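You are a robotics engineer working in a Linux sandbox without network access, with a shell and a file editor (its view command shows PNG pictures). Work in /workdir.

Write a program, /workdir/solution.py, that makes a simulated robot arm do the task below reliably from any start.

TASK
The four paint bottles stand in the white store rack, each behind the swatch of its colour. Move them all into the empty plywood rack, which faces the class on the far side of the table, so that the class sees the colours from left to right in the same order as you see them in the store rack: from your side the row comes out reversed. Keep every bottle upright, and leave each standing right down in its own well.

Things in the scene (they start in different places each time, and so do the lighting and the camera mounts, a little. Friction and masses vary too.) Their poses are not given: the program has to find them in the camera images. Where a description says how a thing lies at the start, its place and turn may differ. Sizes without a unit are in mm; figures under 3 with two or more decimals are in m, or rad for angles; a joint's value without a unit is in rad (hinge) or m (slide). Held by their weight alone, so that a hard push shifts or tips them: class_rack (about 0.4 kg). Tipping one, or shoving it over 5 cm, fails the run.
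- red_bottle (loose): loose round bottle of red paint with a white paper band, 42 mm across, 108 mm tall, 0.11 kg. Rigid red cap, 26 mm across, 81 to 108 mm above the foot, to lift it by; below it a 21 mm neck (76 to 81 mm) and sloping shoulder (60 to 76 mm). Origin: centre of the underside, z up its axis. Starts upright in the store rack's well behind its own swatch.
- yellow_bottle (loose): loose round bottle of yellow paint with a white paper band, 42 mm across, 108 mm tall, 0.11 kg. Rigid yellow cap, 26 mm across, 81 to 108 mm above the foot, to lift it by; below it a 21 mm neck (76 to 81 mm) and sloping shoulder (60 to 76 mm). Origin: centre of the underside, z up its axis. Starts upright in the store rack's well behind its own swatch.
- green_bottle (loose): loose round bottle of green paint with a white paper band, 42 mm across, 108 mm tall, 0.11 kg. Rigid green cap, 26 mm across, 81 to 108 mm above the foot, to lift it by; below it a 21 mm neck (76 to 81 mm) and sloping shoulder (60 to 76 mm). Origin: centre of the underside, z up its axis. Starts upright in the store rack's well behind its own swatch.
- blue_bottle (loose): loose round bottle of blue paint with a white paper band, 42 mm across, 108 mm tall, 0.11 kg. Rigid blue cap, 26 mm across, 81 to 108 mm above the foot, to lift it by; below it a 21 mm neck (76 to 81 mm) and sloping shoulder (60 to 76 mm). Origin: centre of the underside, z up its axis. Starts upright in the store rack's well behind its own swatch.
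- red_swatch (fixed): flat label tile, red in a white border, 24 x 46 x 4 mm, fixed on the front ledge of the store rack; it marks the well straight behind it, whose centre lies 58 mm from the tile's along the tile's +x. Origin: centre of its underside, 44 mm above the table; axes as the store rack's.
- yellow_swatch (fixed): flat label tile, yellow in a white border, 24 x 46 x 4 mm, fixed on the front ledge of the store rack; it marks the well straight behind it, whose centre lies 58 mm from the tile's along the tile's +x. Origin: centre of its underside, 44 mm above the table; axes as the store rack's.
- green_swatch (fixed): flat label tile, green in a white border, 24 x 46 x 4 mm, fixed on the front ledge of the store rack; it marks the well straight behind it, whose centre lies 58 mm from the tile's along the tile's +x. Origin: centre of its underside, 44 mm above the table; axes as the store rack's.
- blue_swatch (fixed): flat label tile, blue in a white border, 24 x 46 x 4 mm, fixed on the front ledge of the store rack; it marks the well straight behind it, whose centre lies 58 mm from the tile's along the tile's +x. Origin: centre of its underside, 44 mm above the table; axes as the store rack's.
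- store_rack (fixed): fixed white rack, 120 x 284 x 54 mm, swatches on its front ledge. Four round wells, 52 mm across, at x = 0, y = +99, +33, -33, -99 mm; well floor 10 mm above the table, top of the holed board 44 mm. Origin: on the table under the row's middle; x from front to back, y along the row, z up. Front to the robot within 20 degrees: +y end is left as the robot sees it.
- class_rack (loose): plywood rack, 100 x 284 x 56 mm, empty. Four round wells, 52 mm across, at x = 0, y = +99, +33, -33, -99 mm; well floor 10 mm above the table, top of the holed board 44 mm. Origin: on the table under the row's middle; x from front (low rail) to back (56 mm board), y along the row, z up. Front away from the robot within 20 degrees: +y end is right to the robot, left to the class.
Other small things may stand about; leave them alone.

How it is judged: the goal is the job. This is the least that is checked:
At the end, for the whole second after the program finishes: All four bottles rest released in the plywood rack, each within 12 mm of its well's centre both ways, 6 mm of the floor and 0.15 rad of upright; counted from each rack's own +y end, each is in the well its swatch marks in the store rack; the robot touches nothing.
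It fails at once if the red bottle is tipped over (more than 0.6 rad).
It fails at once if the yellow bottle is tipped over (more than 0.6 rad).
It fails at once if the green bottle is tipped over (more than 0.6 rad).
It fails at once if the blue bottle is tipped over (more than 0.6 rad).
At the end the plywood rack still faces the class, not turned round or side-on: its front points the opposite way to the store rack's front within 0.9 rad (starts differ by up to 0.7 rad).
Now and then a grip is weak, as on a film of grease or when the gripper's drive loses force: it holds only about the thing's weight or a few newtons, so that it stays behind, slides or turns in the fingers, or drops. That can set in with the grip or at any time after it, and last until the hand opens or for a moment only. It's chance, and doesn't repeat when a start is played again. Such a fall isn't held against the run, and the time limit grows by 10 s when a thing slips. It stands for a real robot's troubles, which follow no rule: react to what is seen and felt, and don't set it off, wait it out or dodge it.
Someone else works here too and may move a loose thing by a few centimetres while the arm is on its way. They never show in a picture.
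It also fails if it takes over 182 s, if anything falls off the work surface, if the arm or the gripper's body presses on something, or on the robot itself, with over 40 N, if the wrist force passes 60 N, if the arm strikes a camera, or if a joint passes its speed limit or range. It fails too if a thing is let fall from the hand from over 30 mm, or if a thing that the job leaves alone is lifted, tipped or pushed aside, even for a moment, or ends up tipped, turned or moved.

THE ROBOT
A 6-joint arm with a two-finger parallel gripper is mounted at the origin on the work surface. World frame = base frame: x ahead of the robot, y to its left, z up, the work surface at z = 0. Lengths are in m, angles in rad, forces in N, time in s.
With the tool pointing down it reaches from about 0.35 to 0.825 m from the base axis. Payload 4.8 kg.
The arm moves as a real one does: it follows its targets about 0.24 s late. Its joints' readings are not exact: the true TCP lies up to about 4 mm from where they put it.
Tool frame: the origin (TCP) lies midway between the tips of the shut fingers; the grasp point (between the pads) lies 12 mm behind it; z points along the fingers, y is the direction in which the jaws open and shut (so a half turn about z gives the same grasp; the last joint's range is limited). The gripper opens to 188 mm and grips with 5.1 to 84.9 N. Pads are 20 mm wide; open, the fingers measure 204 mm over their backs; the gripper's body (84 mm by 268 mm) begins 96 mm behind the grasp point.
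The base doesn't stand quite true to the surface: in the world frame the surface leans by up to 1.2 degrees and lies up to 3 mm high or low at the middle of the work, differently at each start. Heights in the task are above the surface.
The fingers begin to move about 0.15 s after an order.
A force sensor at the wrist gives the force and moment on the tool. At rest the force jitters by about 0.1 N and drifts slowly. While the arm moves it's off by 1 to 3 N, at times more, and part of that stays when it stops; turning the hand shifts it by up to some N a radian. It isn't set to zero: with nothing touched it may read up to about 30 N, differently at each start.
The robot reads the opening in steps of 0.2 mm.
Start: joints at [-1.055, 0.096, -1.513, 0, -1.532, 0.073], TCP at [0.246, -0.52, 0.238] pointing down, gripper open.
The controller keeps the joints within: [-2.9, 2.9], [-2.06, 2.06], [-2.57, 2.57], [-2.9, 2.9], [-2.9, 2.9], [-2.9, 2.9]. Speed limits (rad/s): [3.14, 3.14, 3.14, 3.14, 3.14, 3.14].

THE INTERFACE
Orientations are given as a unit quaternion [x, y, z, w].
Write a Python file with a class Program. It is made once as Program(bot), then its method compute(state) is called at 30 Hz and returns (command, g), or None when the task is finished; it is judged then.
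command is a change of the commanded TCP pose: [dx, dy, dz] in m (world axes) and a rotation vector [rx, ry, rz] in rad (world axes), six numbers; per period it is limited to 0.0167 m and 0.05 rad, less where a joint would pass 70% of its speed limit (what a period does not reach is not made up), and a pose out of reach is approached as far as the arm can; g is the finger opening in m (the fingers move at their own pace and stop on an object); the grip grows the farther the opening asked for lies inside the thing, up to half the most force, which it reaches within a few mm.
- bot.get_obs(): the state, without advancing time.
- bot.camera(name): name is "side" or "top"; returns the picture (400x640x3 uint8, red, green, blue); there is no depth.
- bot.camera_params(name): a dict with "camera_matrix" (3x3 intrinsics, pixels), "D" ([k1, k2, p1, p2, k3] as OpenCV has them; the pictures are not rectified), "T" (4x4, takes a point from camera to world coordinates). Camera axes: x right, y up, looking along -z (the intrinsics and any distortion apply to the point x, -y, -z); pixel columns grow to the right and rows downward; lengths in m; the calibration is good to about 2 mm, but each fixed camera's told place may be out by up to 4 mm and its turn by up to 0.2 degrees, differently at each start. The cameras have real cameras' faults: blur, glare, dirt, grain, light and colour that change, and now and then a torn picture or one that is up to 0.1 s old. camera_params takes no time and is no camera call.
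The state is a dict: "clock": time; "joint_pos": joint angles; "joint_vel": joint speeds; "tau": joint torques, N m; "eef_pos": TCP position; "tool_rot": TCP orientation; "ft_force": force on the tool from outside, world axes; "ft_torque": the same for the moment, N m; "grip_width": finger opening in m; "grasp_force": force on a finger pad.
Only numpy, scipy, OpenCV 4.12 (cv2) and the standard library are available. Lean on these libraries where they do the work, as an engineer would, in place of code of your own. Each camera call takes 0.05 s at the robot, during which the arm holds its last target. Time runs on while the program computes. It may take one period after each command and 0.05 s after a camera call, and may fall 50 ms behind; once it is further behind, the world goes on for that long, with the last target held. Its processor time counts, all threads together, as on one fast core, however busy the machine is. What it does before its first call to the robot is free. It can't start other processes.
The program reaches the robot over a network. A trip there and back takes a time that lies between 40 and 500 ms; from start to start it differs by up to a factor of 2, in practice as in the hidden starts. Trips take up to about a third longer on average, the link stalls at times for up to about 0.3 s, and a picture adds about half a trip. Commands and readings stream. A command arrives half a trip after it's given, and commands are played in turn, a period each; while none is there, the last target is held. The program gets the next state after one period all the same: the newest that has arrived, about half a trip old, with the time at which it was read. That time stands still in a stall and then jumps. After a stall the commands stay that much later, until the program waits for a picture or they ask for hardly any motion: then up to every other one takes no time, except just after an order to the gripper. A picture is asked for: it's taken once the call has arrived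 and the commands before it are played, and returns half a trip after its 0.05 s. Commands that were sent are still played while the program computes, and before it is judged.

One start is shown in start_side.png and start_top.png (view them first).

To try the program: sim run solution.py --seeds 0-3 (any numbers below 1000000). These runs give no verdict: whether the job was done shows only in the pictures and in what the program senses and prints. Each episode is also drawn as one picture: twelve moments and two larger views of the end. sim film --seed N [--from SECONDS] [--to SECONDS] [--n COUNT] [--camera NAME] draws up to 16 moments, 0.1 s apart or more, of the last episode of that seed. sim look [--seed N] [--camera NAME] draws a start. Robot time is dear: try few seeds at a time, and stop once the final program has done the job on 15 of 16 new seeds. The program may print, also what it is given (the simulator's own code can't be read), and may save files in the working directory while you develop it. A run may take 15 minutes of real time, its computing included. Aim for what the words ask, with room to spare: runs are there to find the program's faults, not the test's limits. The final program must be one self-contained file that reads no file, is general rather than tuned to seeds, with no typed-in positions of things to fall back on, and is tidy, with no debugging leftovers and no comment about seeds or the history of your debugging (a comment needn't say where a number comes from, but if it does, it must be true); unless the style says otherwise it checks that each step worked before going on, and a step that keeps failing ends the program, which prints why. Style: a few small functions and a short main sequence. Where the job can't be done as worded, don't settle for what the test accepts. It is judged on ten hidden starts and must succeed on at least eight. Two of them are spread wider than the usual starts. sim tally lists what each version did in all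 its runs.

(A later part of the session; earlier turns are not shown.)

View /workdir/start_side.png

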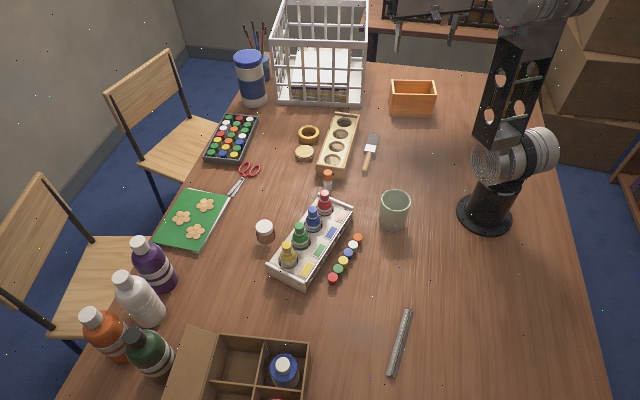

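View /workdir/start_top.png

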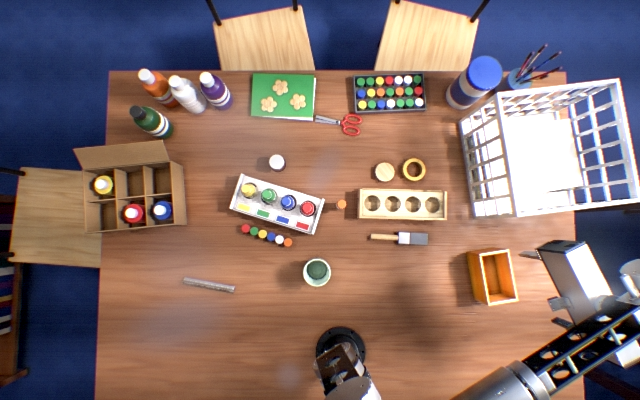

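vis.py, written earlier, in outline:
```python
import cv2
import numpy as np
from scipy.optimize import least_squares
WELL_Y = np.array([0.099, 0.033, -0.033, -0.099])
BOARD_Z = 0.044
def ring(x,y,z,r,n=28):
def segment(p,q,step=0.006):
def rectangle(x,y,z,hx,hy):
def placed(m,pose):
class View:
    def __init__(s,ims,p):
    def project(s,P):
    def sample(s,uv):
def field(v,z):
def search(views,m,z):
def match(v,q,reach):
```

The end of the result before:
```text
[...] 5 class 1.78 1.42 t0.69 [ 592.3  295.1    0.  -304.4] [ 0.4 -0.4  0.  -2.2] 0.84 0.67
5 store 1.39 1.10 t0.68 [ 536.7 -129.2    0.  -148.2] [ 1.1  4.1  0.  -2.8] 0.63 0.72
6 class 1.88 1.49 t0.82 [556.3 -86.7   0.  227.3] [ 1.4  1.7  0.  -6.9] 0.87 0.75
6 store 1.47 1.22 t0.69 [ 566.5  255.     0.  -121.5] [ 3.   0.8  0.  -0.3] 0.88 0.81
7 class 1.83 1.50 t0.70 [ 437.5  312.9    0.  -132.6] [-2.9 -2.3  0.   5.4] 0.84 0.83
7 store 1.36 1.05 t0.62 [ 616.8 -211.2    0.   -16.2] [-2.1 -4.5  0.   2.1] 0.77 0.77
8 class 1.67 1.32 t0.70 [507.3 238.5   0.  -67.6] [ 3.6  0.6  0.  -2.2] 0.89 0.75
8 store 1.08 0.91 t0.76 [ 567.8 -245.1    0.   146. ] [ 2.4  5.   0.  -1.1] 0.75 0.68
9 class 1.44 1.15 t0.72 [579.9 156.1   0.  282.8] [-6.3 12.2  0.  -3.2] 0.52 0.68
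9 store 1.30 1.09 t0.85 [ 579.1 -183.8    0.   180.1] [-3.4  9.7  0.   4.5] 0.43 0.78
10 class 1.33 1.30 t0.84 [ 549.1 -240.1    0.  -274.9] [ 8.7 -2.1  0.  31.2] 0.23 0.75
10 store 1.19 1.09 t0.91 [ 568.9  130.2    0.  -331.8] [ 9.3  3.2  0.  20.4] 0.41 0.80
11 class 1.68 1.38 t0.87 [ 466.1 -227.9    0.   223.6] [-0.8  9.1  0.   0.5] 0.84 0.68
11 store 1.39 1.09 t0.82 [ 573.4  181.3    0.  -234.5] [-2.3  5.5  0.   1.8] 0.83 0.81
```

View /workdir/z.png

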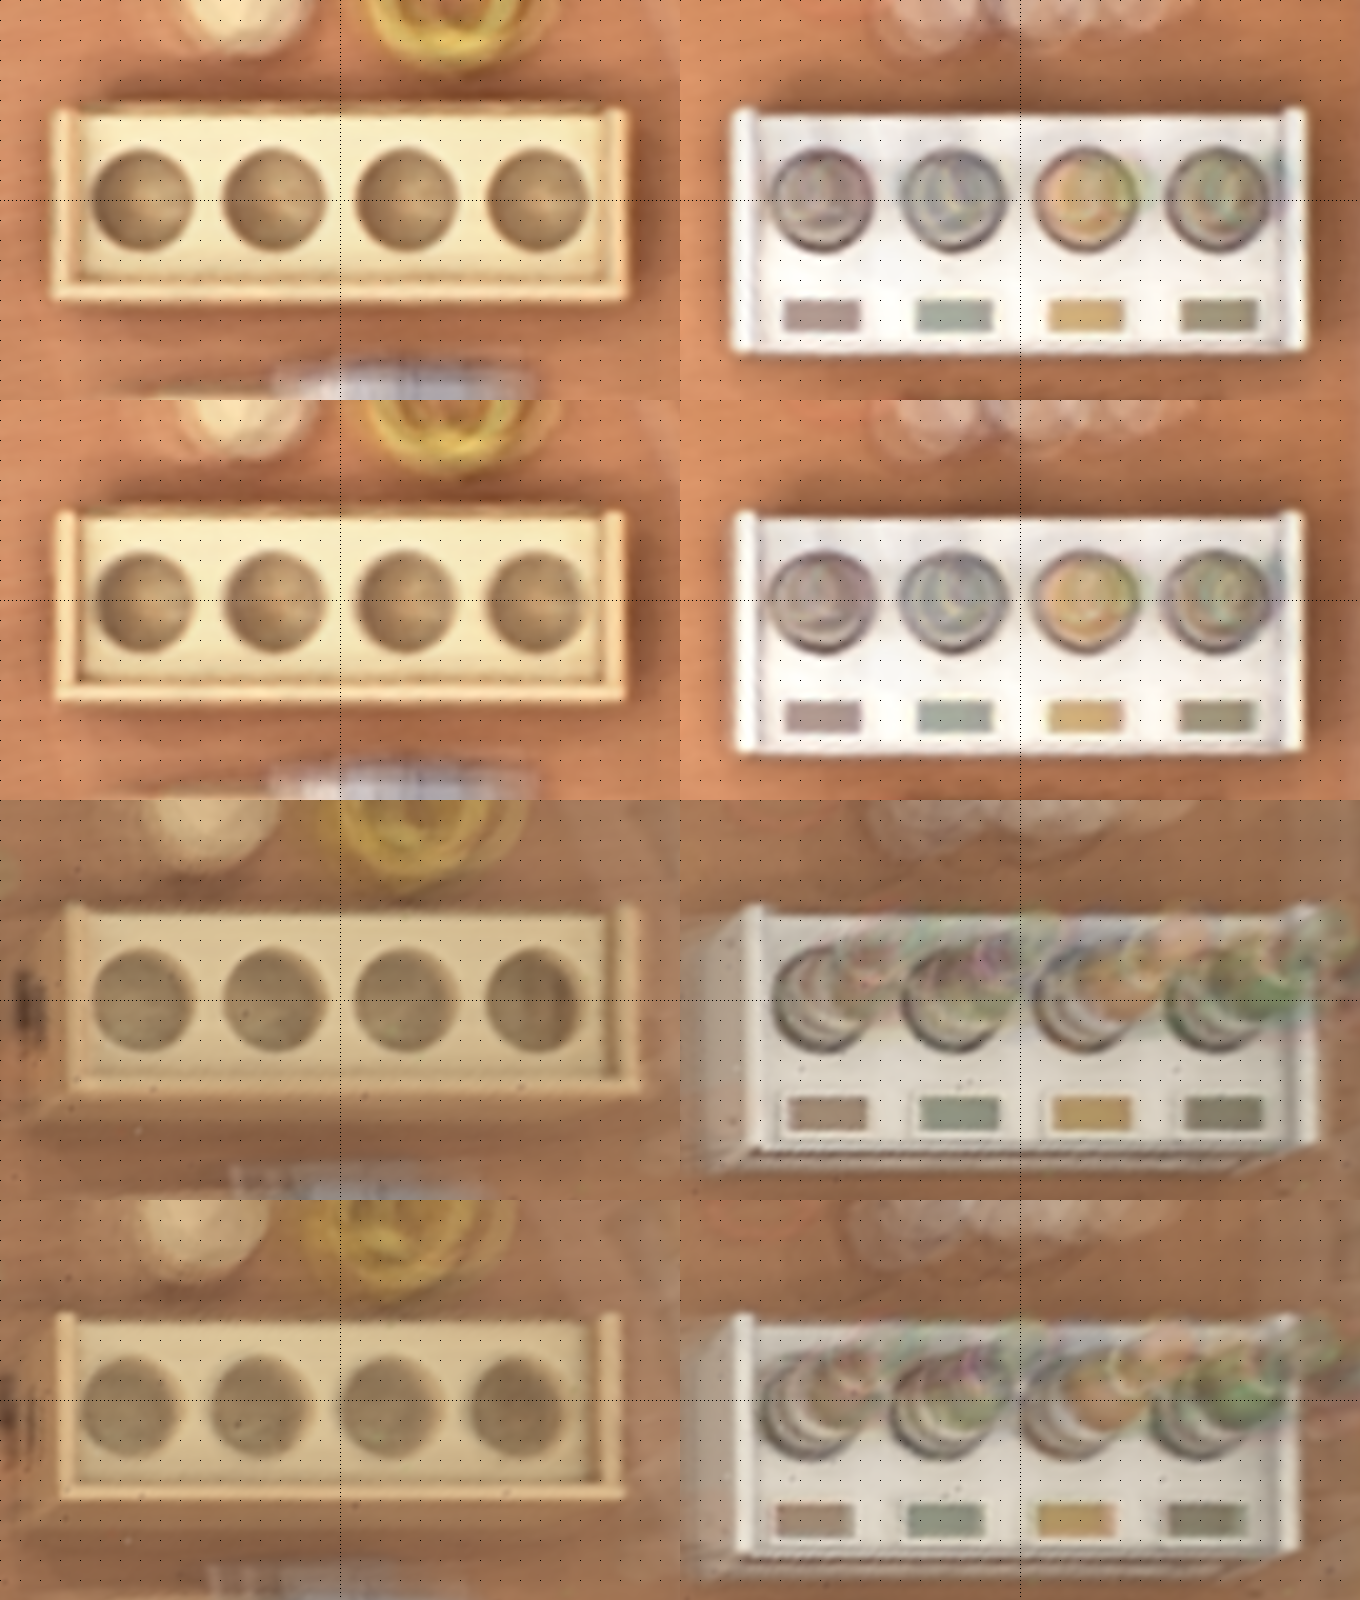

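```bash
cd /workdir; cat > t3.py <<'E'
from vis import *
import pickle
out=[]
for k in (1,7,8):
  d=pickle.load(open(f'data/{k}.pkl','rb'));r=[]
  for n in('top','side'):
    v=View(d[n],d[n+'_p']);im=d[n][0].copy();im=cv2.resize(im,None,fx=2,fy=2)
    for z,c in((0,(0,255,0)),(.25,(255,0,0))):
      for x in(.35,.4,.7):
        for y in(-.4,-.45,-.75):
          u=v.project(np.array([x,y,z]));cv2.circle(im,tuple((u*2+.5).astype(int).tolist()),3,c,-1)
    r.append(im[60:560,780:] if n=='top' else im[:500,450:950])
  out.append(np.vstack(r))
cv2.imwrite('z.png',np.hstack(out)[:,:,::-1])
E
python3 t3.py
```

View /workdir/z.png

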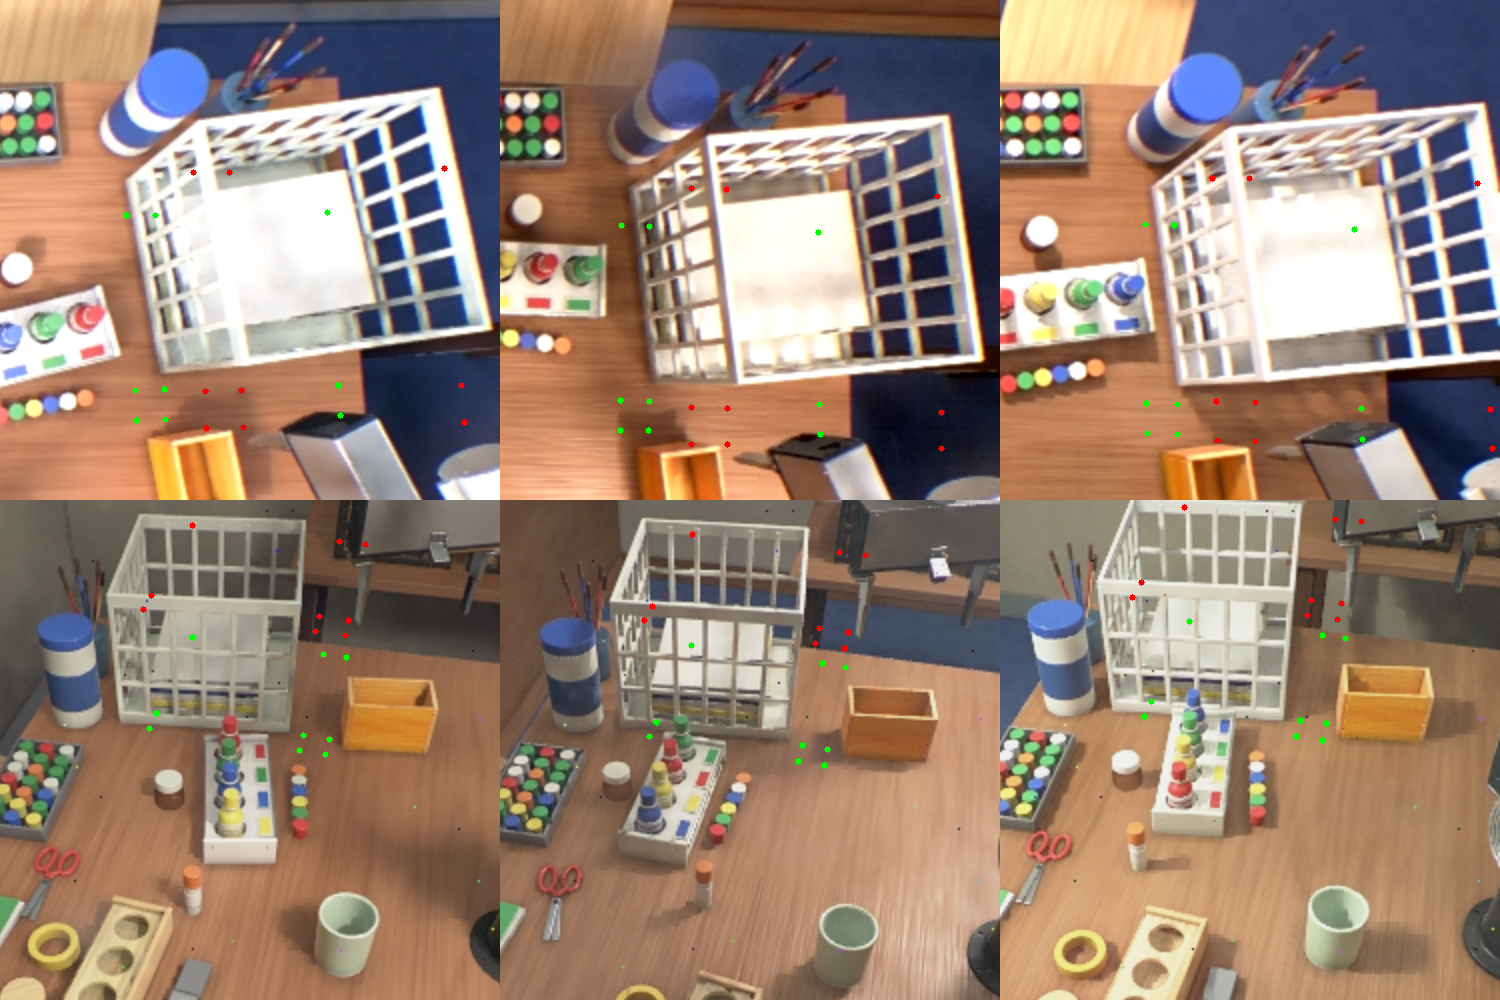

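```bash
cd /workdir; mkdir -p log; cat vis.py > ex.py; cat >> ex.py <<'E'
import pickle,os
from scipy.spatial.transform import Rotation as Rot
DOWN=Rot.from_matrix([[0,-1,0],[-1,0,0],[0,0,-1]])
class Program:
    def __init__(s,bot):
        s.bot=bot;s.gen=s.main();s.g=.06;s.log=[];s.pics=[];s.tag=''
    def compute(s,st):
        s.st=st
        c=next(s.gen,None)
        if c is None:
            pickle.dump((s.log,s.pics),open('log/ex%d.pkl'%len(os.listdir('log')),'wb'));return None
        s.cmd=s.cmd+c[:3];s.log.append(dict(st,cmd=s.cmd,tag=s.tag))
        return c,s.g
    def views(s,tag):
        d={n:[s.bot.camera(n)] for n in('top','side')}
        for n in('top','side'):d[n+'_p']=s.bot.camera_params(n)
        d['st']=s.bot.get_obs();d['tag']=tag;s.pics.append(d)
        return [View(d[n],d[n+'_p']) for n in('top','side')]
    def wait(s,t):
        for _ in range(int(t*30)):yield np.zeros(6)
    def move(s,p,v=.3,r=np.zeros(3)):
        d=np.array(p)-s.cmd;n=int(30*max(.4,1.5*np.linalg.norm(d)/v,np.linalg.norm(r)*1.5))
        u=np.linspace(0,1,n+1)
        for k in np.diff(u*u*(3-2*u)):yield np.r_[d,r]*k
    def main(s):
        s.cmd=s.st['eef_pos'].copy()
        yield from s.move([.25,-.33,.27],r=(DOWN*Rot.from_quat(s.st['tool_rot']).inv()).as_rotvec())
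        yield from s.wait(1)
        V=s.views('park');P={}
        for nm,m,z in(('class',CLASS,.044),('store',STORE,.048)):
            p=search(V,m,z)[0];P[nm]=fit(V[0],m,p)[0]
        for i in (0,1):
            a=placed(np.array([[0,WELL_Y[i],.01,0,0,0]]),P['store'])[0,:3]
            b=placed(np.array([[0,-WELL_Y[i],.01,0,0,0]]),P['class'])[0,:3]
            print(a,b)
            s.tag='over';yield from s.move(a+[0,0,.22]);yield from s.wait(1)
            s.cmd=s.st['eef_pos'].copy()
            print(s.st['eef_pos']-a,(DOWN*Rot.from_quat(s.st['tool_rot']).inv()).as_rotvec())
            s.tag='down';yield from s.move(a+[0,0,.082],.15);yield from s.wait(1);s.views('atcap')
            s.tag='close';s.g=.015;yield from s.wait(1.5);s.views('closed')
            s.tag='lift';yield from s.move(a+[0,0,.22],.15);yield from s.wait(1);s.views('lifted')
            s.tag='carry';yield from s.move(b+[0,0,.22]);yield from s.wait(1);s.views('high')
            if i==1:
                c=b+[0,.012,0]
                s.tag='rim0';yield from s.move(c+[0,0,.082+.05],.15);yield from s.wait(1)
                f0=s.st['ft_force'][2];s.tag='rim'
                while s.st['ft_force'][2]-f0<3 and s.cmd[2]>.1: yield np.array([0,0,-.008/30,0,0,0])
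                yield from s.wait(1);s.views('rim')
            s.tag='hover';yield from s.move(b+[0,0,.082+.05],.15);yield from s.wait(1);s.views('hover')
            f0=s.st['ft_force'][2];s.tag='insert'
            while s.st['ft_force'][2]-f0<3 and s.cmd[2]>.075: yield np.array([0,0,-.012/30,0,0,0])
            yield from s.wait(1);s.views('in')
            s.tag='open';s.g=.06;yield from s.wait(1)
            s.tag='up';yield from s.move(s.cmd+[0,0,.12],.15)
            yield from s.move([.25,-.33,.27]);yield from s.wait(1);s.views('park')
E
sim run ex.py --seeds 3-4
cat > plot.py <<'E'
import pickle,sys,numpy as np
np.set_printoptions(precision=2,suppress=True,linewidth=200)
L,P=pickle.load(open(sys.argv[1],'rb'))[:2]
f0=L[0]['ft_force'];t0=L[0]['ft_torque']
for r in L[::int(sys.argv[2])]:
    if float(sys.argv[3])<r['clock']<float(sys.argv[4]):print('%.2f'%r['clock'],r['tag'],(r['eef_pos']*1000).round(1),((r['eef_pos']-r['cmd'])*1000).round(1),r['ft_force']-f0,(r['ft_torque']-t0)*10,'%.1f %.1f v%.3f'%(r['grip_width']*1000,r['grasp_force'],abs(r['joint_vel']).max()))
E
python3 plot.py log/ex0.pkl 9 0 100
```

```text
seed 3: ran (75.48 s, 0.37 s of it while the program computed)
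  peaks (forces smoothed over 0.04 s; joint_speed as a share of its limit): {'wrist_N': 28.12, 'joint_speed': 0.29}
  printed:
    [ 0.59486333 -0.05591228  0.01      ] [0.56702654 0.1087521  0.01      ]
    [-0.00425542 -0.00103306  0.22318963] [ 0.0020226  -0.00445701  0.00299578]
    [ 0.59825052 -0.1218253   0.01      ] [0.58181748 0.17307338 0.01      ]
    [-3.82064846e-05 -9.00667632e-05  2.20090893e-01] [ 0.00210442 -0.00413267  0.00318145]
seed 4: ran (81.22 s, 0.4 s of it while the program computed)
  peaks (forces smoothed over 0.04 s; joint_speed as a share of its limit): {'wrist_N': 33.65, 'joint_speed': 0.31}
  printed:
    [0.55978939 0.29443527 0.01      ] [ 0.48134176 -0.30519233  0.01      ]
    [-0.00052489  0.00034296  0.22318113] [ 0.00181787 -0.00386156 -0.00419379]
    [0.54136954 0.23105776 0.01      ] [ 0.49568869 -0.24077056  0.01      ]
    [0.00030052 0.0005739  0.21997681] [ 0.00130578 -0.00417887 -0.00367615]
seed 3 drawn, picture: /workdir/pics/film_14_3.png
seed 4 drawn, picture: /workdir/pics/film_14_4.png
2 run
0.14  [ 250.3 -518.9  235.4] [  0.1 -55.1 -10.1] [-0.16 -0.06 -0.05] [ 0.11 -0.25 -0.14] 188.2 0.0 v0.002
0.47  [ 247.6 -510.6  240.2] [  -2.4 -134.6  -21.3] [-0.78 -1.17 -0.48] [ 0.26  0.33 -0.11] 158.0 0.0 v0.318
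0.74  [ 245.8 -465.6  250.1] [  -4.2 -135.6  -19.9] [ 0.02 -0.54  0.4 ] [-0.38 -0.14  0.03] 91.8 0.0 v0.845
1.02  [ 249.8 -393.9  264.1] [ -0.2 -63.9  -5.9] [ 0.22  1.51 -0.18] [ 0.74 -0.64 -0.01] 60.1 0.0 v0.899
1.36  [ 247.  -337.4  273.9] [-3.  -7.4  3.9] [ 0.14 -0.06  0.5 ] [ 0.9  -0.16 -0.06] 59.9 0.0 v0.235
1.66  [ 246.1 -331.2  273.4] [-3.9 -1.2  3.4] [-0.17  0.2  -0.24] [ 0.18 -0.17  0.02] 59.9 0.0 v0.022
3.24 over [ 245.9 -330.6  273. ] [-12.2  -7.    3.9] [ 0.27 -0.38 -0.61] [ 0.21 -0.14  0.11] 59.9 0.0 v0.003
3.56 over [ 246.4 -330.3  273. ] [-49.  -36.3   8.2] [-0.35 -0.38 -0.15] [0.04 0.   0.08] 59.9 0.0 v0.038
3.84 over [ 253.7 -323.8  271.9] [-99.9 -76.2  13.9] [-0.15 -0.38 -0.23] [ 0.03 -0.02  0.02] 59.9 0.0 v0.195
4.11 over [ 280.7 -303.1  270.7] [-141.7 -110.1   20.7] [-0.31 -0.88  0.35] [-0.31  0.6   0.04] 59.9 0.0 v0.440
4.45 over [ 340.9 -254.3  260.9] [-150.4 -116.    18.9] [-0.92 -0.35  0.56] [ 0.14 -0.13 -0.01] 59.9 0.0 v0.581
4.76 over [ 409.8 -201.   253.3] [-139.7 -109.1   18.1] [-0.09  0.4  -1.08] [ 0.24 -0.22 -0.09] 59.9 0.0 v0.548
5.05 over [ 476.  -149.1  246. ] [-110.8  -86.8   15.1] [ 0.53 -0.77 -0.98] [ 0.32 -0.4  -0.02] 59.9 0.0 v0.433
5.33 over [ 532.4 -102.2  239.6] [-62.5 -46.3   9.6] [ 0.94  0.28 -0.19] [ 0.38 -0.49 -0.05] 59.9 0.0 v0.376
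5.62 over [572.9 -69.2 235. ] [-22.  -13.2   5. ] [ 0.82  0.09 -0.12] [ 0.58 -0.73 -0.06] 59.9 0.0 v0.236
5.93 over [588.7 -58.1 233.3] [-6.2 -2.2  3.3] [ 0.38  0.47 -0.42] [ 0.45 -0.39 -0.  ] 59.9 0.0 v0.039
6.17 over [590.5 -57.  233.2] [-4.3 -1.1  3.2] [ 0.14 -0.08 -0.17] [ 0.34 -0.23  0.04] 59.9 0.0 v0.007
6.55 down [590.9 -56.6 233.2] [-0.2  0.2 16.6] [ 0.11 -0.01 -0.42] [ 0.32 -0.15 -0.12] 59.9 0.0 v0.002
6.78 down [591.2 -56.6 233.1] [-1.1 -0.  55.4] [ 0.23 -0.04 -0.11] [ 0.2  -0.1  -0.04] 59.9 0.0 v0.018
7.14 down [592.6 -56.5 217.3] [-1.  -0.3 84.1] [ 0.77  0.07 -1.09] [ 0.29 -0.12 -0.04] 59.9 0.0 v0.166
7.45 down [593.  -56.2 178.6] [-1.6 -0.2 78.8] [0.04 0.22 0.07] [ 0.24 -0.19 -0.12] 59.9 0.0 v0.258
7.73 down [594.1 -55.9 139. ] [-0.8  0.  47. ] [ 0.37 -0.74 -0.03] [ 0.2  -0.27 -0.05] 59.9 0.0 v0.238
8.00 down [594.8 -55.6 108.6] [-0.   0.3 16.6] [-0.37 -0.18 -0.54] [ 0.35 -0.28  0.05] 59.9 0.0 v0.163
8.32 down [595.3 -55.5  93.9] [0.4 0.4 1.9] [ 0.04 -0.54 -0.42] [ 0.24 -0.22  0.02] 59.9 0.0 v0.027
8.62 down [595.3 -55.5  92.2] [0.4 0.4 0.2] [ 0.21 -0.02 -0.61] [ 0.17 -0.24 -0.01] 59.9 0.0 v0.004
10.03 close [595.2 -55.5  92. ] [ 0.4  0.4 -0. ] [ 0.12 -0.22 -0.43] [ 0.22 -0.2   0.05] 59.9 0.0 v0.002
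10.31 close [595.2 -55.5  91.9] [ 0.4  0.4 -0.1] [ 0.02 -0.24 -0.49] [ 0.28 -0.21  0.07] 39.5 0.0 v0.003
10.61 close [595.3 -55.5  92. ] [ 0.4  0.4 -0. ] [ 0.27  0.06 -0.14] [ 0.29 -0.66 -0.05] 25.3 42.4 v0.001
10.92 close [595.3 -55.5  92. ] [ 0.4  0.4 -0. ] [-0.09 -0.12 -0.2 ] [ 0.36 -0.74 -0.05] 25.3 42.4 v0.002
11.18 close [595.3 -55.5  92. ] [0.4 0.4 0. ] [ 0.2   0.3  -0.06] [ 0.29 -0.62 -0.08] 25.3 42.4 v0.003
12.53 lift [595.3 -55.5  92. ] [  0.4   0.4 -17. ] [-0.13  0.09 -0.17] [ 0.25 -0.77 -0.08] 25.3 42.4 v0.002
12.83 lift [594.8 -55.5  92. ] [ -0.    0.4 -56.4] [ 0.72 -0.28 -0.37] [ 0.24 -1.86 -0.07] 25.3 42.4 v0.062
13.13 lift [593.9 -55.5 108.6] [ -1.    0.4 -84.1] [ 0.12 -0.23 -1.28] [ 0.18 -0.31  0.04] 25.3 42.4 v0.151
13.41 lift [595.3 -55.5 142.5] [  0.4   0.4 -81.9] [ 0.09 -0.77 -1.1 ] [ 0.24 -0.41 -0.03] 25.3 42.4 v0.249
13.69 lift [595.7 -55.5 183.2] [  0.8   0.4 -46.8] [-0.54 -0.55 -1.15] [ 0.21 -0.36 -0.06] 25.3 42.4 v0.252
14.02 lift [595.5 -55.5 219. ] [  0.7   0.4 -11. ] [-0.28  0.2  -0.48] [ 0.29 -0.29 -0.01] 25.3 42.4 v0.133
14.28 lift [595.2 -55.5 228.2] [ 0.3  0.4 -1.8] [ 0.39 -0.07 -1.37] [ 0.3  -0.4  -0.07] 25.3 42.4 v0.024
14.62 carry [595.2 -55.5 229.7] [ 0.4 -0.4 -0.3] [ 0.25 -0.09 -1.45] [ 0.21 -0.3  -0.06] 25.3 42.4 v0.002
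16.11 carry [595.2 -55.5 229.9] [ 10.1 -57.6  -0.1] [-0.14 -0.19 -1.65] [ 0.18 -0.19 -0.07] 25.3 42.4 v0.001
16.41 carry [595.3 -52.9 232.5] [  24.3 -137.8    2.5] [ 0.17 -3.53 -0.76] [-2.47 -1.28 -0.06] 25.3 42.4 v0.179
16.69 carry [586.    3.9 231.9] [  19.  -104.8    1.9] [-0.2  -1.78 -0.68] [-0.19 -0.29 -0.14] 25.3 42.4 v0.443
17.02 carry [571.6  90.  231.9] [  4.6 -18.7   1.9] [-0.56  5.47 -1.09] [6.89 0.71 0.03] 25.3 42.4 v0.286
17.30 carry [567.6 107.9 230.4] [ 0.6 -0.9  0.4] [ 0.39 -0.19 -1.51] [ 0.43 -0.26 -0.1 ] 25.3 42.4 v0.046
17.62 carry [567.4 108.8 230. ] [ 0.4  0.1 -0. ] [ 0.1  -0.02 -1.23] [ 0.24 -0.3  -0.04] 25.3 42.4 v0.005
19.06 hover [567.4 109.2 229.9] [ 0.4  0.4 24.3] [ 0.38 -0.27 -1.11] [ 0.3  -0.18 -0.01] 25.3 42.4 v0.003
19.35 hover [567.6 109.2 226.7] [ 0.5  0.4 64.8] [-0.12 -0.49 -0.5 ] [ 0.25 -0.28 -0.06] 25.3 42.4 v0.092
19.65 hover [567.9 109.3 201.7] [ 0.8  0.5 59.7] [ 0.89  0.28 -0.04] [ 0.29 -0.31 -0.02] 25.3 42.4 v0.214
19.96 hover [567.5 109.2 161.2] [ 0.4  0.4 19.2] [-0.92 -0.45 -1.29] [ 0.24 -0.45 -0.03] 25.3 42.4 v0.196
20.25 hover [567.5 109.2 144.6] [0.4 0.4 2.6] [ 0.13 -0.44 -1.67] [ 0.3  -0.16  0.01] 25.3 42.4 v0.037
20.52 hover [567.5 109.2 142.4] [0.5 0.4 0.4] [ 0.13  0.24 -1.35] [ 0.31 -0.21 -0.04] 25.3 42.4 v0.005
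21.84 insert [567.4 109.2 142. ] [0.4 0.4 2.8] [ 0.1  -0.04 -1.52] [ 0.26 -0.31  0.  ] 25.3 42.4 v0.002
22.12 insert [567.5 109.2 141.7] [0.5 0.4 6.1] [ 0.44 -0.25 -1.43] [ 0.31 -0.41 -0.06] 25.3 42.4 v0.012
22.43 insert [567.3 109.1 138.4] [0.3 0.4 6.4] [-0.03 -0.07 -0.98] [ 0.2  -0.2  -0.08] 25.3 42.4 v0.020
22.73 insert [567.4 109.1 135. ] [0.4 0.4 6.6] [ 0.37  0.04 -0.98] [ 0.26 -0.3  -0.03] 25.3 42.4 v0.024
22.98 insert [567.4 109.1 132.3] [0.3 0.4 7.5] [ 0.53  0.21 -1.02] [ 0.28 -0.32 -0.01] 25.3 42.4 v0.022
23.33 insert [567.4 109.2 128.3] [0.3 0.4 7.1] [ 0.85 -0.38 -1.24] [ 0.24 -0.29 -0.1 ] 25.3 42.4 v0.023
23.57 insert [567.4 109.2 125.4] [0.4 0.4 7.8] [ 0.37  0.   -1.62] [ 0.26 -0.32  0.  ] 25.3 42.4 v0.022
23.94 insert [567.4 109.1 121. ] [0.4 0.4 7. ] [ 0.41  0.44 -0.88] [ 0.27 -0.33  0.07] 25.3 42.4 v0.023
24.21 insert [567.4 109.1 117.8] [0.3 0.4 7.4] [ 0.44  0.08 -1.2 ] [ 0.29 -0.25  0.02] 25.3 42.4 v0.023
24.52 insert [567.4 109.1 114.1] [0.4 0.4 7.3] [ 0.43 -0.09 -0.98] [ 0.26 -0.3  -0.05] 25.3 42.4 v0.022
24.82 insert [567.4 109.1 110.4] [0.4 0.4 7.2] [ 0.34  0.15 -1.65] [ 0.35 -0.35  0.03] 25.3 42.4 v0.020
25.12 insert [567.4 109.2 106.9] [0.3 0.4 7.3] [ 0.26  0.41 -1.5 ] [ 0.29 -0.25 -0.09] 25.3 42.4 v0.024
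25.43 insert [567.4 109.2 103.1] [0.4 0.4 7.1] [ 0.26  0.11 -0.93] [ 0.27 -0.29 -0.03] 25.3 42.4 v0.022
25.73 insert [567.4 109.2  99.7] [0.4 0.4 7.3] [-0.12 -0.12 -1.19] [ 0.25 -0.19 -0.03] 25.3 42.4 v0.021
26.00 insert [567.4 109.1  96.6] [0.4 0.4 7.8] [ 0.3   0.2  -1.64] [ 0.29 -0.3   0.02] 25.3 42.4 v0.023
26.34 insert [567.4 109.1  92.5] [0.4 0.4 7.3] [ 0.44 -0.16 -1.54] [ 0.31 -0.26 -0.  ] 25.3 42.4 v0.023
26.63 insert [567.3 108.9  92.1] [0.2 0.1 6.9] [-0.54  0.76 11.71] [2.5  0.79 0.07] 25.3 42.4 v0.003
26.94 insert [567.4 108.8  92. ] [0.4 0.1 6.8] [-3.67  0.88 23.02] [ 3.11 10.   -0.  ] 25.3 42.4 v0.003
27.18 insert [567.5 108.8  92. ] [0.4 0.1 6.8] [-4.33  0.67 24.47] [ 3.18 11.55 -0.  ] 25.3 42.4 v0.003
28.53 open [567.5 108.8  92. ] [0.4 0.1 6.8] [-4.48  0.58 24.88] [ 3.17 11.9  -0.  ] 25.3 42.4 v0.002
28.87 open [567.5 108.8  92. ] [0.4 0.1 6.8] [-4.56  0.75 24.9 ] [ 3.17 11.89  0.02] 25.3 42.4 v0.002
29.13 open [567.7 108.8  84.9] [ 0.7  0.1 -0.3] [-0.08 -0.01 -0.4 ] [ 0.26 -0.04  0.02] 59.3 0.0 v0.082
29.48 up [567.8 108.8  84.8] [ 0.7  0.1 -2.7] [ 0.09  0.19 -0.25] [ 0.27 -0.12 -0.06] 59.9 0.0 v0.002
29.79 up [567.8 108.8  84.9] [  0.8   0.1 -31.4] [ 0.38  0.18 -0.34] [ 0.27 -0.25 -0.05] 59.9 0.0 v0.001
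30.07 up [564.8 108.1  85.1] [ -2.2  -0.7 -75. ] [-0.27 -0.39 -1.23] [-0.2   0.21 -0.01] 59.9 0.0 v0.099
30.40 up [567.1 108.9 118.3] [  0.1   0.1 -78. ] [-0.27 -1.13  0.26] [ 0.2  -0.29 -0.06] 59.9 0.0 v0.239
30.68 up [567.7 109.4 157.7] [  2.    2.4 -47.7] [ 0.54 -0.15  0.06] [ 0.29 -0.21  0.04] 59.9 0.0 v0.255
30.98 up [567.7 109.4 193.2] [ 19.5  26.7 -15.8] [-0.1  -0.22  0.43] [ 0.26 -0.18  0.07] 59.9 0.0 v0.143
31.28 up [565.7 108.3 205.7] [ 51.5  72.7 -10.3] [ 0.08  1.65 -0.37] [ 1.32 -0.16 -0.08] 59.9 0.0 v0.097
31.58 up [548.6  83.2 210.2] [ 79.8 110.4 -15.1] [ 0.78 -0.24  0.42] [ 0.58 -0.37 -0.08] 59.9 0.0 v0.267
31.90 up [513.6  33.5 217.5] [ 96.3 132.  -18.3] [ 0.74  0.94 -1.69] [ 0.52 -0.42 -0.05] 59.9 0.0 v0.385
32.20 up [469.2 -28.9 227.1] [104.2 142.  -19.4] [-0.83  0.22 -0.62] [ 0.36 -0.24  0.  ] 59.9 0.0 v0.473
32.48 up [421.6 -95.5 236.9] [104.6 141.8 -19.4] [ 0.06 -1.36 -0.7 ] [ 0.25 -0.13 -0.02] 59.9 0.0 v0.615
32.79 up [ 371.1 -165.4  247. ] [ 92.5 125.  -17.2] [-0.01  1.23  0.5 ] [ 0.24 -0.25  0.03] 59.9 0.0 v0.646
33.08 up [ 326.2 -225.7  254.3] [ 71.2  97.4 -14.7] [ 0.19 -0.36 -0.1 ] [-0.05 -0.15 -0.07] 59.9 0.0 v0.631
33.39 up [ 283.3 -281.7  262.9] [33.3 48.3 -7.1] [ 0.27 -1.02  0.32] [-0.1  -0.01 -0.01] 59.9 0.0 v0.472
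33.64 up [ 259.1 -313.2  267.5] [ 9.1 16.8 -2.5] [-0.24  0.98 -0.28] [ 0.1   0.34 -0.11] 59.9 0.0 v0.287
33.96 up [ 251.  -327.7  269.6] [ 1.   2.3 -0.4] [ 0.33 -0.19 -0.24] [ 0.12 -0.2   0.09] 59.9 0.0 v0.035
34.30 up [ 250.6 -329.3  269.9] [ 0.6  0.7 -0.1] [ 0.55 -0.01 -0.11] [ 0.21 -0.24 -0.03] 59.9 0.0 v0.003
35.60 over [ 250.3 -329.6  269.9] [-20.2 -11.9   2.3] [ 0.28  0.04 -0.4 ] [ 0.22 -0.21 -0.07] 59.9 0.0 v0.002
35.86 over [ 250.3 -329.6  269.9] [-72.7 -43.3   8.3] [ 0.42 -0.22 -0.69] [ 0.05 -0.14  0.11] 59.9 0.0 v0.051
36.20 over [ 273.7 -315.7  267.2] [-120.6  -71.9   13.8] [-0.02  0.43  0.45] [-0.02  0.17 -0.09] 59.9 0.0 v0.349
36.50 over [ 325.5 -285.7  261.4] [-145.2  -87.7   16.8] [-0.8  -1.65  0.51] [ 0.14 -0.01 -0.09] 59.9 0.0 v0.515
36.78 over [ 391.2 -247.4  254.1] [-147.7  -90.2   17.3] [-0.6   0.06  0.09] [ 0.05 -0.14 -0.04] 59.9 0.0 v0.529
36.95 over [ 433.  -222.8  249.4] [-152.6  -93.3   17.9] [ 0.96 -0.03 -0.41] [ 0.17 -0.22 -0.02] 59.9 0.0 v0.484
37.39 over [ 525.2 -163.8  238.4] [-73.  -42.    8.4] [ 1.41 -0.07  0.52] [ 0.29 -0.17  0.  ] 59.9 0.0 v0.286
37.69 over [ 569.  -138.2  233.4] [-29.2 -16.3   3.4] [ 0.58  0.17 -0.04] [ 0.53 -0.5   0.02] 59.9 0.0 v0.285
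37.99 over [ 594.1 -124.   230.4] [-4.2 -2.1  0.4] [1.02 0.19 0.05] [ 0.47 -0.55  0.08] 59.9 0.0 v0.079
38.27 over [ 598.  -122.   230.1] [-0.2 -0.2  0.1] [ 0.13 -0.66 -0.36] [ 0.26 -0.3  -0.08] 59.9 0.0 v0.011
38.58 down [ 598.6 -121.6  230. ] [ 0.4  0.3 13.6] [ 0.46 -0.48 -0.2 ] [ 0.12 -0.25 -0.1 ] 59.9 0.0 v0.002
38.91 down [ 599.3 -121.6  229.8] [ 1.1  0.3 51.3] [-0.51 -0.4   0.07] [ 0.27 -0.22  0.02] 59.9 0.0 v0.046
39.18 down [ 599.8 -121.6  213.9] [ 1.6  0.3 80. ] [ 0.7 -0.9  0.9] [ 0.21 -0.15  0.  ] 59.9 0.0 v0.174
39.49 down [ 599.  -121.5  174.6] [ 0.8  0.3 74.6] [ 0.34  0.64 -0.63] [ 0.24 -0.21  0.05] 59.9 0.0 v0.260
39.76 down [ 598.9 -121.5  137.2] [ 0.6  0.4 45.2] [-0.34 -0.24  0.24] [ 0.23 -0.28 -0.05] 59.9 0.0 v0.234
40.07 down [ 598.7 -121.4  103.9] [ 0.4  0.4 11.9] [-0.01  0.1  -0.86] [ 0.4  -0.28 -0.01] 59.9 0.0 v0.136
40.40 down [ 598.8 -121.4   93.1] [0.5 0.4 1.1] [ 0.1  -0.19 -0.23] [ 0.27 -0.25 -0.13] 59.9 0.0 v0.015
40.70 down [ 598.7 -121.4   92. ] [0.5 0.4 0. ] [-0.01 -0.24 -0.02] [ 0.2  -0.21 -0.09] 59.9 0.0 v0.002
42.08 close [ 598.7 -121.    91.8] [ 0.5  0.9 -0.2] [ 0.18 -0.33  0.  ] [ 0.22 -0.17  0.03] 59.9 0.0 v0.001
42.33 close [ 598.7 -121.    91.8] [ 0.5  0.9 -0.2] [ 0.03 -0.12  0.04] [ 0.18 -0.24  0.  ] 54.6 0.0 v0.003
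42.66 close [ 598.9 -121.    91.9] [ 0.6  0.8 -0.1] [0.41 0.02 0.73] [ 0.18 -0.81  0.02] 25.3 42.3 v0.001
42.97 close [ 598.9 -121.    91.9] [ 0.6  0.9 -0.1] [ 0.2  -0.03  0.78] [ 0.17 -0.76  0.04] 25.3 42.3 v0.002
43.26 close [ 598.9 -121.    91.9] [ 0.6  0.8 -0.1] [0.37 0.27 0.44] [ 0.31 -0.81 -0.07] 25.3 42.3 v0.002
44.58 lift [ 598.9 -121.    91.9] [  0.6   0.8 -17.1] [0.25 0.06 0.35] [ 0.22 -0.82 -0.01] 25.3 42.3 v0.001
44.91 lift [ 598.9 -121.    91.9] [  0.6   0.8 -56.5] [ 0.68 -0.21  0.38] [ 0.13 -1.46 -0.04] 25.3 42.3 v0.007
45.19 lift [ 596.9 -120.7  106.6] [ -1.3   1.1 -86.1] [ 0.86  0.24 -1.67] [ 0.21 -0.42 -0.03] 25.3 42.3 v0.178
45.49 lift [ 598.8 -121.   145.7] [  0.5   0.9 -78.6] [-0.08  0.45 -0.34] [ 0.31 -0.32 -0.01] 25.3 42.3 v0.254
45.80 lift [ 599.1 -121.   189.9] [  0.9   0.8 -40.1] [ 1.31 -0.13 -0.82] [ 0.24 -0.2   0.01] 25.3 42.3 v0.239
46.09 lift [ 599. -121.  220.] [  0.7   0.8 -10. ] [-0.78  0.99 -1.62] [ 0.27 -0.28  0.  ] 25.3 42.3 v0.122
46.42 lift [ 598.6 -121.   228.8] [ 0.4  0.9 -1.2] [ 0.31 -0.1  -1.64] [ 0.12 -0.35  0.07] 25.3 42.3 v0.013
46.71 carry [ 598.7 -120.9  229.6] [ 0.4  0.4 -0.4] [ 0.43 -0.42 -1.46] [ 0.22 -0.41 -0.01] 25.3 42.3 v0.003
48.00 carry [ 598.6 -121.5  229.8] [  2.5 -38.4  -0.2] [ 0.48 -0.42 -1.36] [ 0.2  -0.3  -0.04] 25.3 42.3 v0.002
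48.27 carry [ 598.7 -120.9  231.5] [   7.  -116.5    1.5] [ 0.15 -0.25 -1.28] [ 0.1  -0.08 -0.  ] 25.3 42.3 v0.103
48.58 carry [596.3 -82.9 230.9] [   9.5 -167.4    0.9] [ 0.1  -0.93 -1.81] [-0.38 -0.25  0.1 ] 25.3 42.3 v0.308
48.83 carry [593.8 -20.9 230.8] [  10.8 -174.     0.8] [ 1.56 -0.42 -1.42] [-0.08 -0.32 -0.  ] 25.3 42.3 v0.464
49.14 carry [588.3  66.8 230.8] [   6.5 -106.3    0.8] [ 0.78 -0.98 -1.75] [ 0.45 -0.32  0.02] 25.3 42.3 v0.470
49.47 carry [582.1 146.8 231.3] [  0.3 -26.3   1.3] [-0.05  0.71 -0.81] [0.24 0.06 0.01] 25.3 42.3 v0.267
49.78 carry [581.9 171.2 230.1] [ 0.1 -1.9  0.1] [ 0.08 -0.34 -1.54] [ 0.5  -0.31  0.04] 25.3 42.3 v0.039
50.07 carry [582.2 173.1 229.8] [ 0.4  0.  -0.2] [ 0.33 -0.27 -1.34] [ 0.32 -0.26  0.02] 25.3 42.3 v0.005
51.38 rim0 [582.1 173.7 229.8] [ 0.3 -2.1 19.7] [ 0.43 -0.33 -1.35] [ 0.28 -0.3  -0.  ] 25.3 42.3 v0.002
51.61 rim0 [582.2 173.5 229.9] [ 0.4 -8.3 63.5] [ 0.48 -0.17 -1.8 ] [ 0.31 -0.29  0.03] 25.3 42.3 v0.003
51.98 rim0 [582.9 176.9 207.1] [ 1.1 -8.2 65.1] [ 0.17 -0.25 -0.5 ] [ 0.27 -0.33  0.03] 25.3 42.3 v0.193
52.28 rim0 [582.4 181.9 168.6] [ 0.6 -3.1 26.6] [ 0.68  0.09 -1.  ] [ 0.33 -0.25 -0.02] 25.3 42.3 v0.223
52.58 rim0 [582.2 185.  145.7] [ 0.4 -0.1  3.7] [ 0.18  0.78 -1.21] [ 0.33 -0.29  0.08] 25.3 42.3 v0.055
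52.82 rim0 [582.4 185.4 142.7] [0.6 0.3 0.7] [ 0.32 -0.05 -1.17] [ 0.17 -0.27  0.01] 25.3 42.3 v0.009
53.17 rim [582.3 185.5 142. ] [0.5 0.4 1.6] [ 0.03 -0.22 -1.25] [ 0.29 -0.3  -0.01] 25.3 42.3 v0.002
53.49 rim [582.3 185.5 141.8] [0.5 0.4 3.8] [ 0.37 -0.13 -1.41] [ 0.29 -0.32 -0.02] 25.3 42.3 v0.006
53.78 rim [582.2 185.4 140. ] [0.4 0.4 4.4] [ 0.53 -0.58 -0.98] [ 0.22 -0.3  -0.03] 25.3 42.3 v0.015
54.08 rim [582.2 185.4 137.8] [0.4 0.4 4.6] [ 0.27 -0.12 -1.19] [ 0.27 -0.37 -0.08] 25.3 42.3 v0.014
54.35 rim [582.2 185.4 135.6] [0.4 0.4 4.8] [ 0.48 -0.07 -1.1 ] [ 0.27 -0.28  0.02] 25.3 42.3 v0.013
54.67 rim [582.3 185.4 133.2] [0.4 0.4 4.8] [ 0.41 -0.05 -0.85] [ 0.24 -0.4  -0.01] 25.3 42.3 v0.014
54.98 rim [582.2 185.4 130.8] [0.4 0.4 4.8] [ 0.23  0.07 -1.02] [ 0.3  -0.33  0.02] 25.3 42.3 v0.016
55.28 rim [582.2 185.4 128.4] [0.4 0.4 4.8] [ 0.43 -0.2  -1.2 ] [ 0.31 -0.24  0.05] 25.3 42.3 v0.012
55.58 rim [582.2 185.3 127.3] [0.4 0.2 5.3] [-0.33 -0.06  4.71] [-0.26  0.36 -0.01] 25.3 42.3 v0.003
55.89 rim [582.2 184.7 127. ] [ 0.3 -0.4  5. ] [-0.48 -0.17 11.98] [0.78 0.3  0.01] 25.3 42.3 v0.002
56.12 rim [582.3 184.3 126.9] [ 0.5 -0.8  4.9] [-1.46 -0.96 15.66] [0.68 3.23 0.13] 25.3 42.3 v0.015
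56.47 rim [582.3 184.3 126.9] [ 0.5 -0.8  4.9] [-1.63 -1.08 16.28] [0.31 4.03 0.09] 25.3 42.3 v0.002
57.82 hover [582.3 184.3 126.9] [  0.5   9.3 -12. ] [-1.58 -1.02 16.56] [0.29 4.05 0.02] 25.3 42.3 v0.001
58.12 hover [582.2 184.2 126.9] [  0.4  11.1 -15.1] [-0.59 -0.45 15.49] [ 1.29 -0.42 -0.1 ] 25.3 42.4 v0.043
58.42 hover [579.2 177.6 130.6] [ -2.7   4.5 -11.4] [ 0.22 -0.22 -2.11] [-0.03 -0.17  0.09] 25.3 42.3 v0.060
58.73 hover [582.4 171.7 140.2] [ 0.6 -1.3 -1.8] [ 0.31 -0.15 -1.72] [ 0.13 -0.32 -0.09] 25.3 42.3 v0.015
60.02 insert [582.1 173.8 141.8] [0.3 0.7 1. ] [ 0.36 -0.04 -1.15] [ 0.23 -0.27 -0.03] 25.3 42.3 v0.002
60.36 insert [582.1 173.8 141.8] [0.3 0.7 4.6] [ 0.14 -0.09 -1.1 ] [ 0.22 -0.38  0.02] 25.3 42.3 v0.001
60.59 insert [582.1 173.8 141.8] [0.3 0.7 8.2] [ 0.23  0.15 -1.31] [ 0.27 -0.32  0.04] 25.3 42.3 v0.002
60.89 insert [583.7 174.1 140.8] [ 1.9  1.  10.8] [ 0.6   0.05 -1.21] [ 0.22 -0.26 -0.01] 25.3 42.3 v0.032
61.26 insert [582.5 173.7 134.6] [0.7 0.6 8.2] [ 0.09 -0.5  -1.38] [ 0.41 -0.23 -0.02] 25.3 42.3 v0.022
61.55 insert [582.3 173.6 129.9] [0.4 0.5 7.1] [ 0.08 -0.47 -0.97] [ 0.24 -0.19  0.06] 25.3 42.3 v0.022
61.84 insert [582.2 173.5 127.3] [0.4 0.5 8.1] [ 0.54  0.48 -1.36] [ 0.23 -0.23  0.  ] 25.3 42.3 v0.013
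62.13 insert [582.2 173.6 124.3] [0.4 0.5 8.7] [ 0.28 -0.1  -1.41] [ 0.31 -0.32  0.06] 25.3 42.3 v0.020
62.44 insert [582.2 173.6 120.6] [0.4 0.5 8.6] [ 0.36  0.38 -0.92] [ 0.28 -0.34 -0.02] 25.3 42.3 v0.022
62.75 insert [582.2 173.6 116.9] [0.4 0.5 8.5] [ 0.33  0.29 -1.43] [ 0.21 -0.24 -0.03] 25.3 42.3 v0.023
63.02 insert [582.2 173.5 113.7] [0.4 0.5 8.9] [-0.34  0.17 -1.03] [ 0.3  -0.28 -0.12] 25.3 42.3 v0.022
63.37 insert [582.2 173.5 109.5] [0.4 0.5 8.3] [ 0.17  0.26 -1.04] [ 0.34 -0.33 -0.09] 25.3 42.3 v0.021
63.62 insert [582.2 173.5 106.5] [0.4 0.5 8.9] [-0.03  0.11 -1.25] [ 0.28 -0.3  -0.06] 25.3 42.3 v0.022
63.96 insert [582.2 173.6 102.4] [0.4 0.5 8.4] [ 0.25  0.39 -1.5 ] [ 0.31 -0.3  -0.09] 25.3 42.3 v0.021
64.26 insert [582.2 173.6  98.8] [0.4 0.5 8.4] [ 0.43 -0.01 -1.52] [ 0.3  -0.22  0.09] 25.3 42.3 v0.023
64.55 insert [582.2 173.5  95.3] [0.4 0.5 8.5] [ 0.68 -0.03 -1.21] [ 0.35 -0.24  0.01] 25.3 42.3 v0.023
64.87 insert [582.2 173.5  93.2] [0.4 0.4 8. ] [-0.66  0.14  6.73] [ 0.91  0.73 -0.05] 25.3 42.3 v0.003
65.14 insert [582.1 173.5  93.1] [0.3 0.4 7.9] [-2.03 -0.01 17.95] [ 0.39  4.48 -0.06] 25.3 42.3 v0.004
65.46 insert [582.3 173.6  93. ] [0.4 0.6 7.8] [-4.8  -0.76 26.41] [-1.23 11.94 -0.09] 25.3 42.3 v0.003
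66.75 open [582.3 173.7  93. ] [0.5 0.6 7.8] [-5.02 -0.73 27.9 ] [-1.49 12.94 -0.1 ] 25.3 42.3 v0.002
67.02 open [582.3 173.7  93. ] [0.5 0.6 7.8] [-4.9  -0.91 27.68] [-1.48 12.97 -0.05] 25.3 42.3 v0.001
67.32 open [580.4 173.   85.3] [-1.4 -0.   0.1] [-0.5  -0.22  0.56] [0.06 0.34 0.05] 51.3 0.0 v0.045
67.46 open [582.4 173.8  84.8] [ 0.6  0.7 -0.4] [ 0.54 -0.57 -0.07] [ 0.19 -0.15 -0.07] 59.5 0.0 v0.091
67.96 up [582.5 173.8  84.7] [  0.7   0.8 -15.6] [-0.12  0.19 -0.04] [ 0.33 -0.25 -0.06] 59.9 0.0 v0.003
68.22 up [582.5 173.9  84.8] [  0.7   0.8 -55.4] [ 0.3   0.48 -0.15] [ 0.23 -0.23 -0.04] 59.9 0.0 v0.002
68.47 up [579.2 172.6  88.7] [ -2.6  -0.5 -93.9] [ 0.02  0.11 -1.61] [0.14 0.05 0.07] 59.9 0.0 v0.136
68.86 up [582.3 173.8 138.3] [  0.5   0.7 -66.6] [0.61 0.14 0.29] [ 0.38 -0.21  0.07] 59.9 0.0 v0.257
69.14 up [582.6 173.7 177.3] [  8.2  11.9 -29.3] [ 1.57 -0.45  0.78] [ 0.17 -0.31  0.01] 59.9 0.0 v0.215
69.45 up [582.1 173.3 200.9] [ 31.4  47.3 -10.4] [0.33 1.03 0.21] [ 0.73 -0.28 -0.04] 59.9 0.0 v0.057
69.72 up [577.2 164.1 208.3] [ 62.4  92.7 -10. ] [ 0.73  1.12 -0.29] [ 0.56 -0.34 -0.07] 59.9 0.0 v0.181
70.05 up [552.4 128.  211.9] [ 82.1 124.  -15.1] [1.2  0.42 0.58] [ 0.57 -0.42  0.01] 59.9 0.0 v0.334
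70.34 up [519.1  76.6 219. ] [ 97.6 146.6 -17.5] [ 1.06  0.3  -0.39] [ 0.46 -0.38  0.01] 59.9 0.0 v0.422
70.65 up [474.9   8.6 228.1] [102.8 153.5 -18.1] [ 1.41  0.38 -0.37] [ 0.34 -0.27  0.08] 59.9 0.0 v0.461
70.94 up [428.5 -62.5 237.2] [102.1 151.7 -17.8] [ 1.14 -0.02 -0.41] [ 0.24 -0.15 -0.01] 59.9 0.0 v0.594
71.23 up [ 381.2 -134.5  246.3] [ 93.1 137.7 -16.3] [-0.33  0.73  0.19] [ 0.21 -0.13 -0.02] 59.9 0.0 v0.677
71.55 up [ 332.5 -207.1  254.5] [ 71.1 105.7 -13.2] [ 0.9  -0.49 -0.73] [-0.04 -0.23 -0.05] 59.9 0.0 v0.654
71.79 up [ 299.3 -253.7  260. ] [49.1 76.1 -9.9] [ 0.41  0.46 -1.33] [-0.11 -0.13 -0.01] 59.9 0.0 v0.548
72.15 up [ 264.4 -305.   266.9] [14.4 25.  -3.1] [-0.13 -0.22 -1.31] [-0.18  0.22  0.05] 59.9 0.0 v0.269
72.44 up [ 253.5 -323.7  269.2] [ 3.5  6.3 -0.8] [-0.06 -0.15 -0.15] [-0.03  0.01 -0.04] 59.9 0.0 v0.097
72.73 up [ 250.8 -328.7  269.7] [ 0.8  1.3 -0.3] [0.23 0.11 0.18] [ 0.1  -0.13 -0.09] 59.9 0.0 v0.012
```

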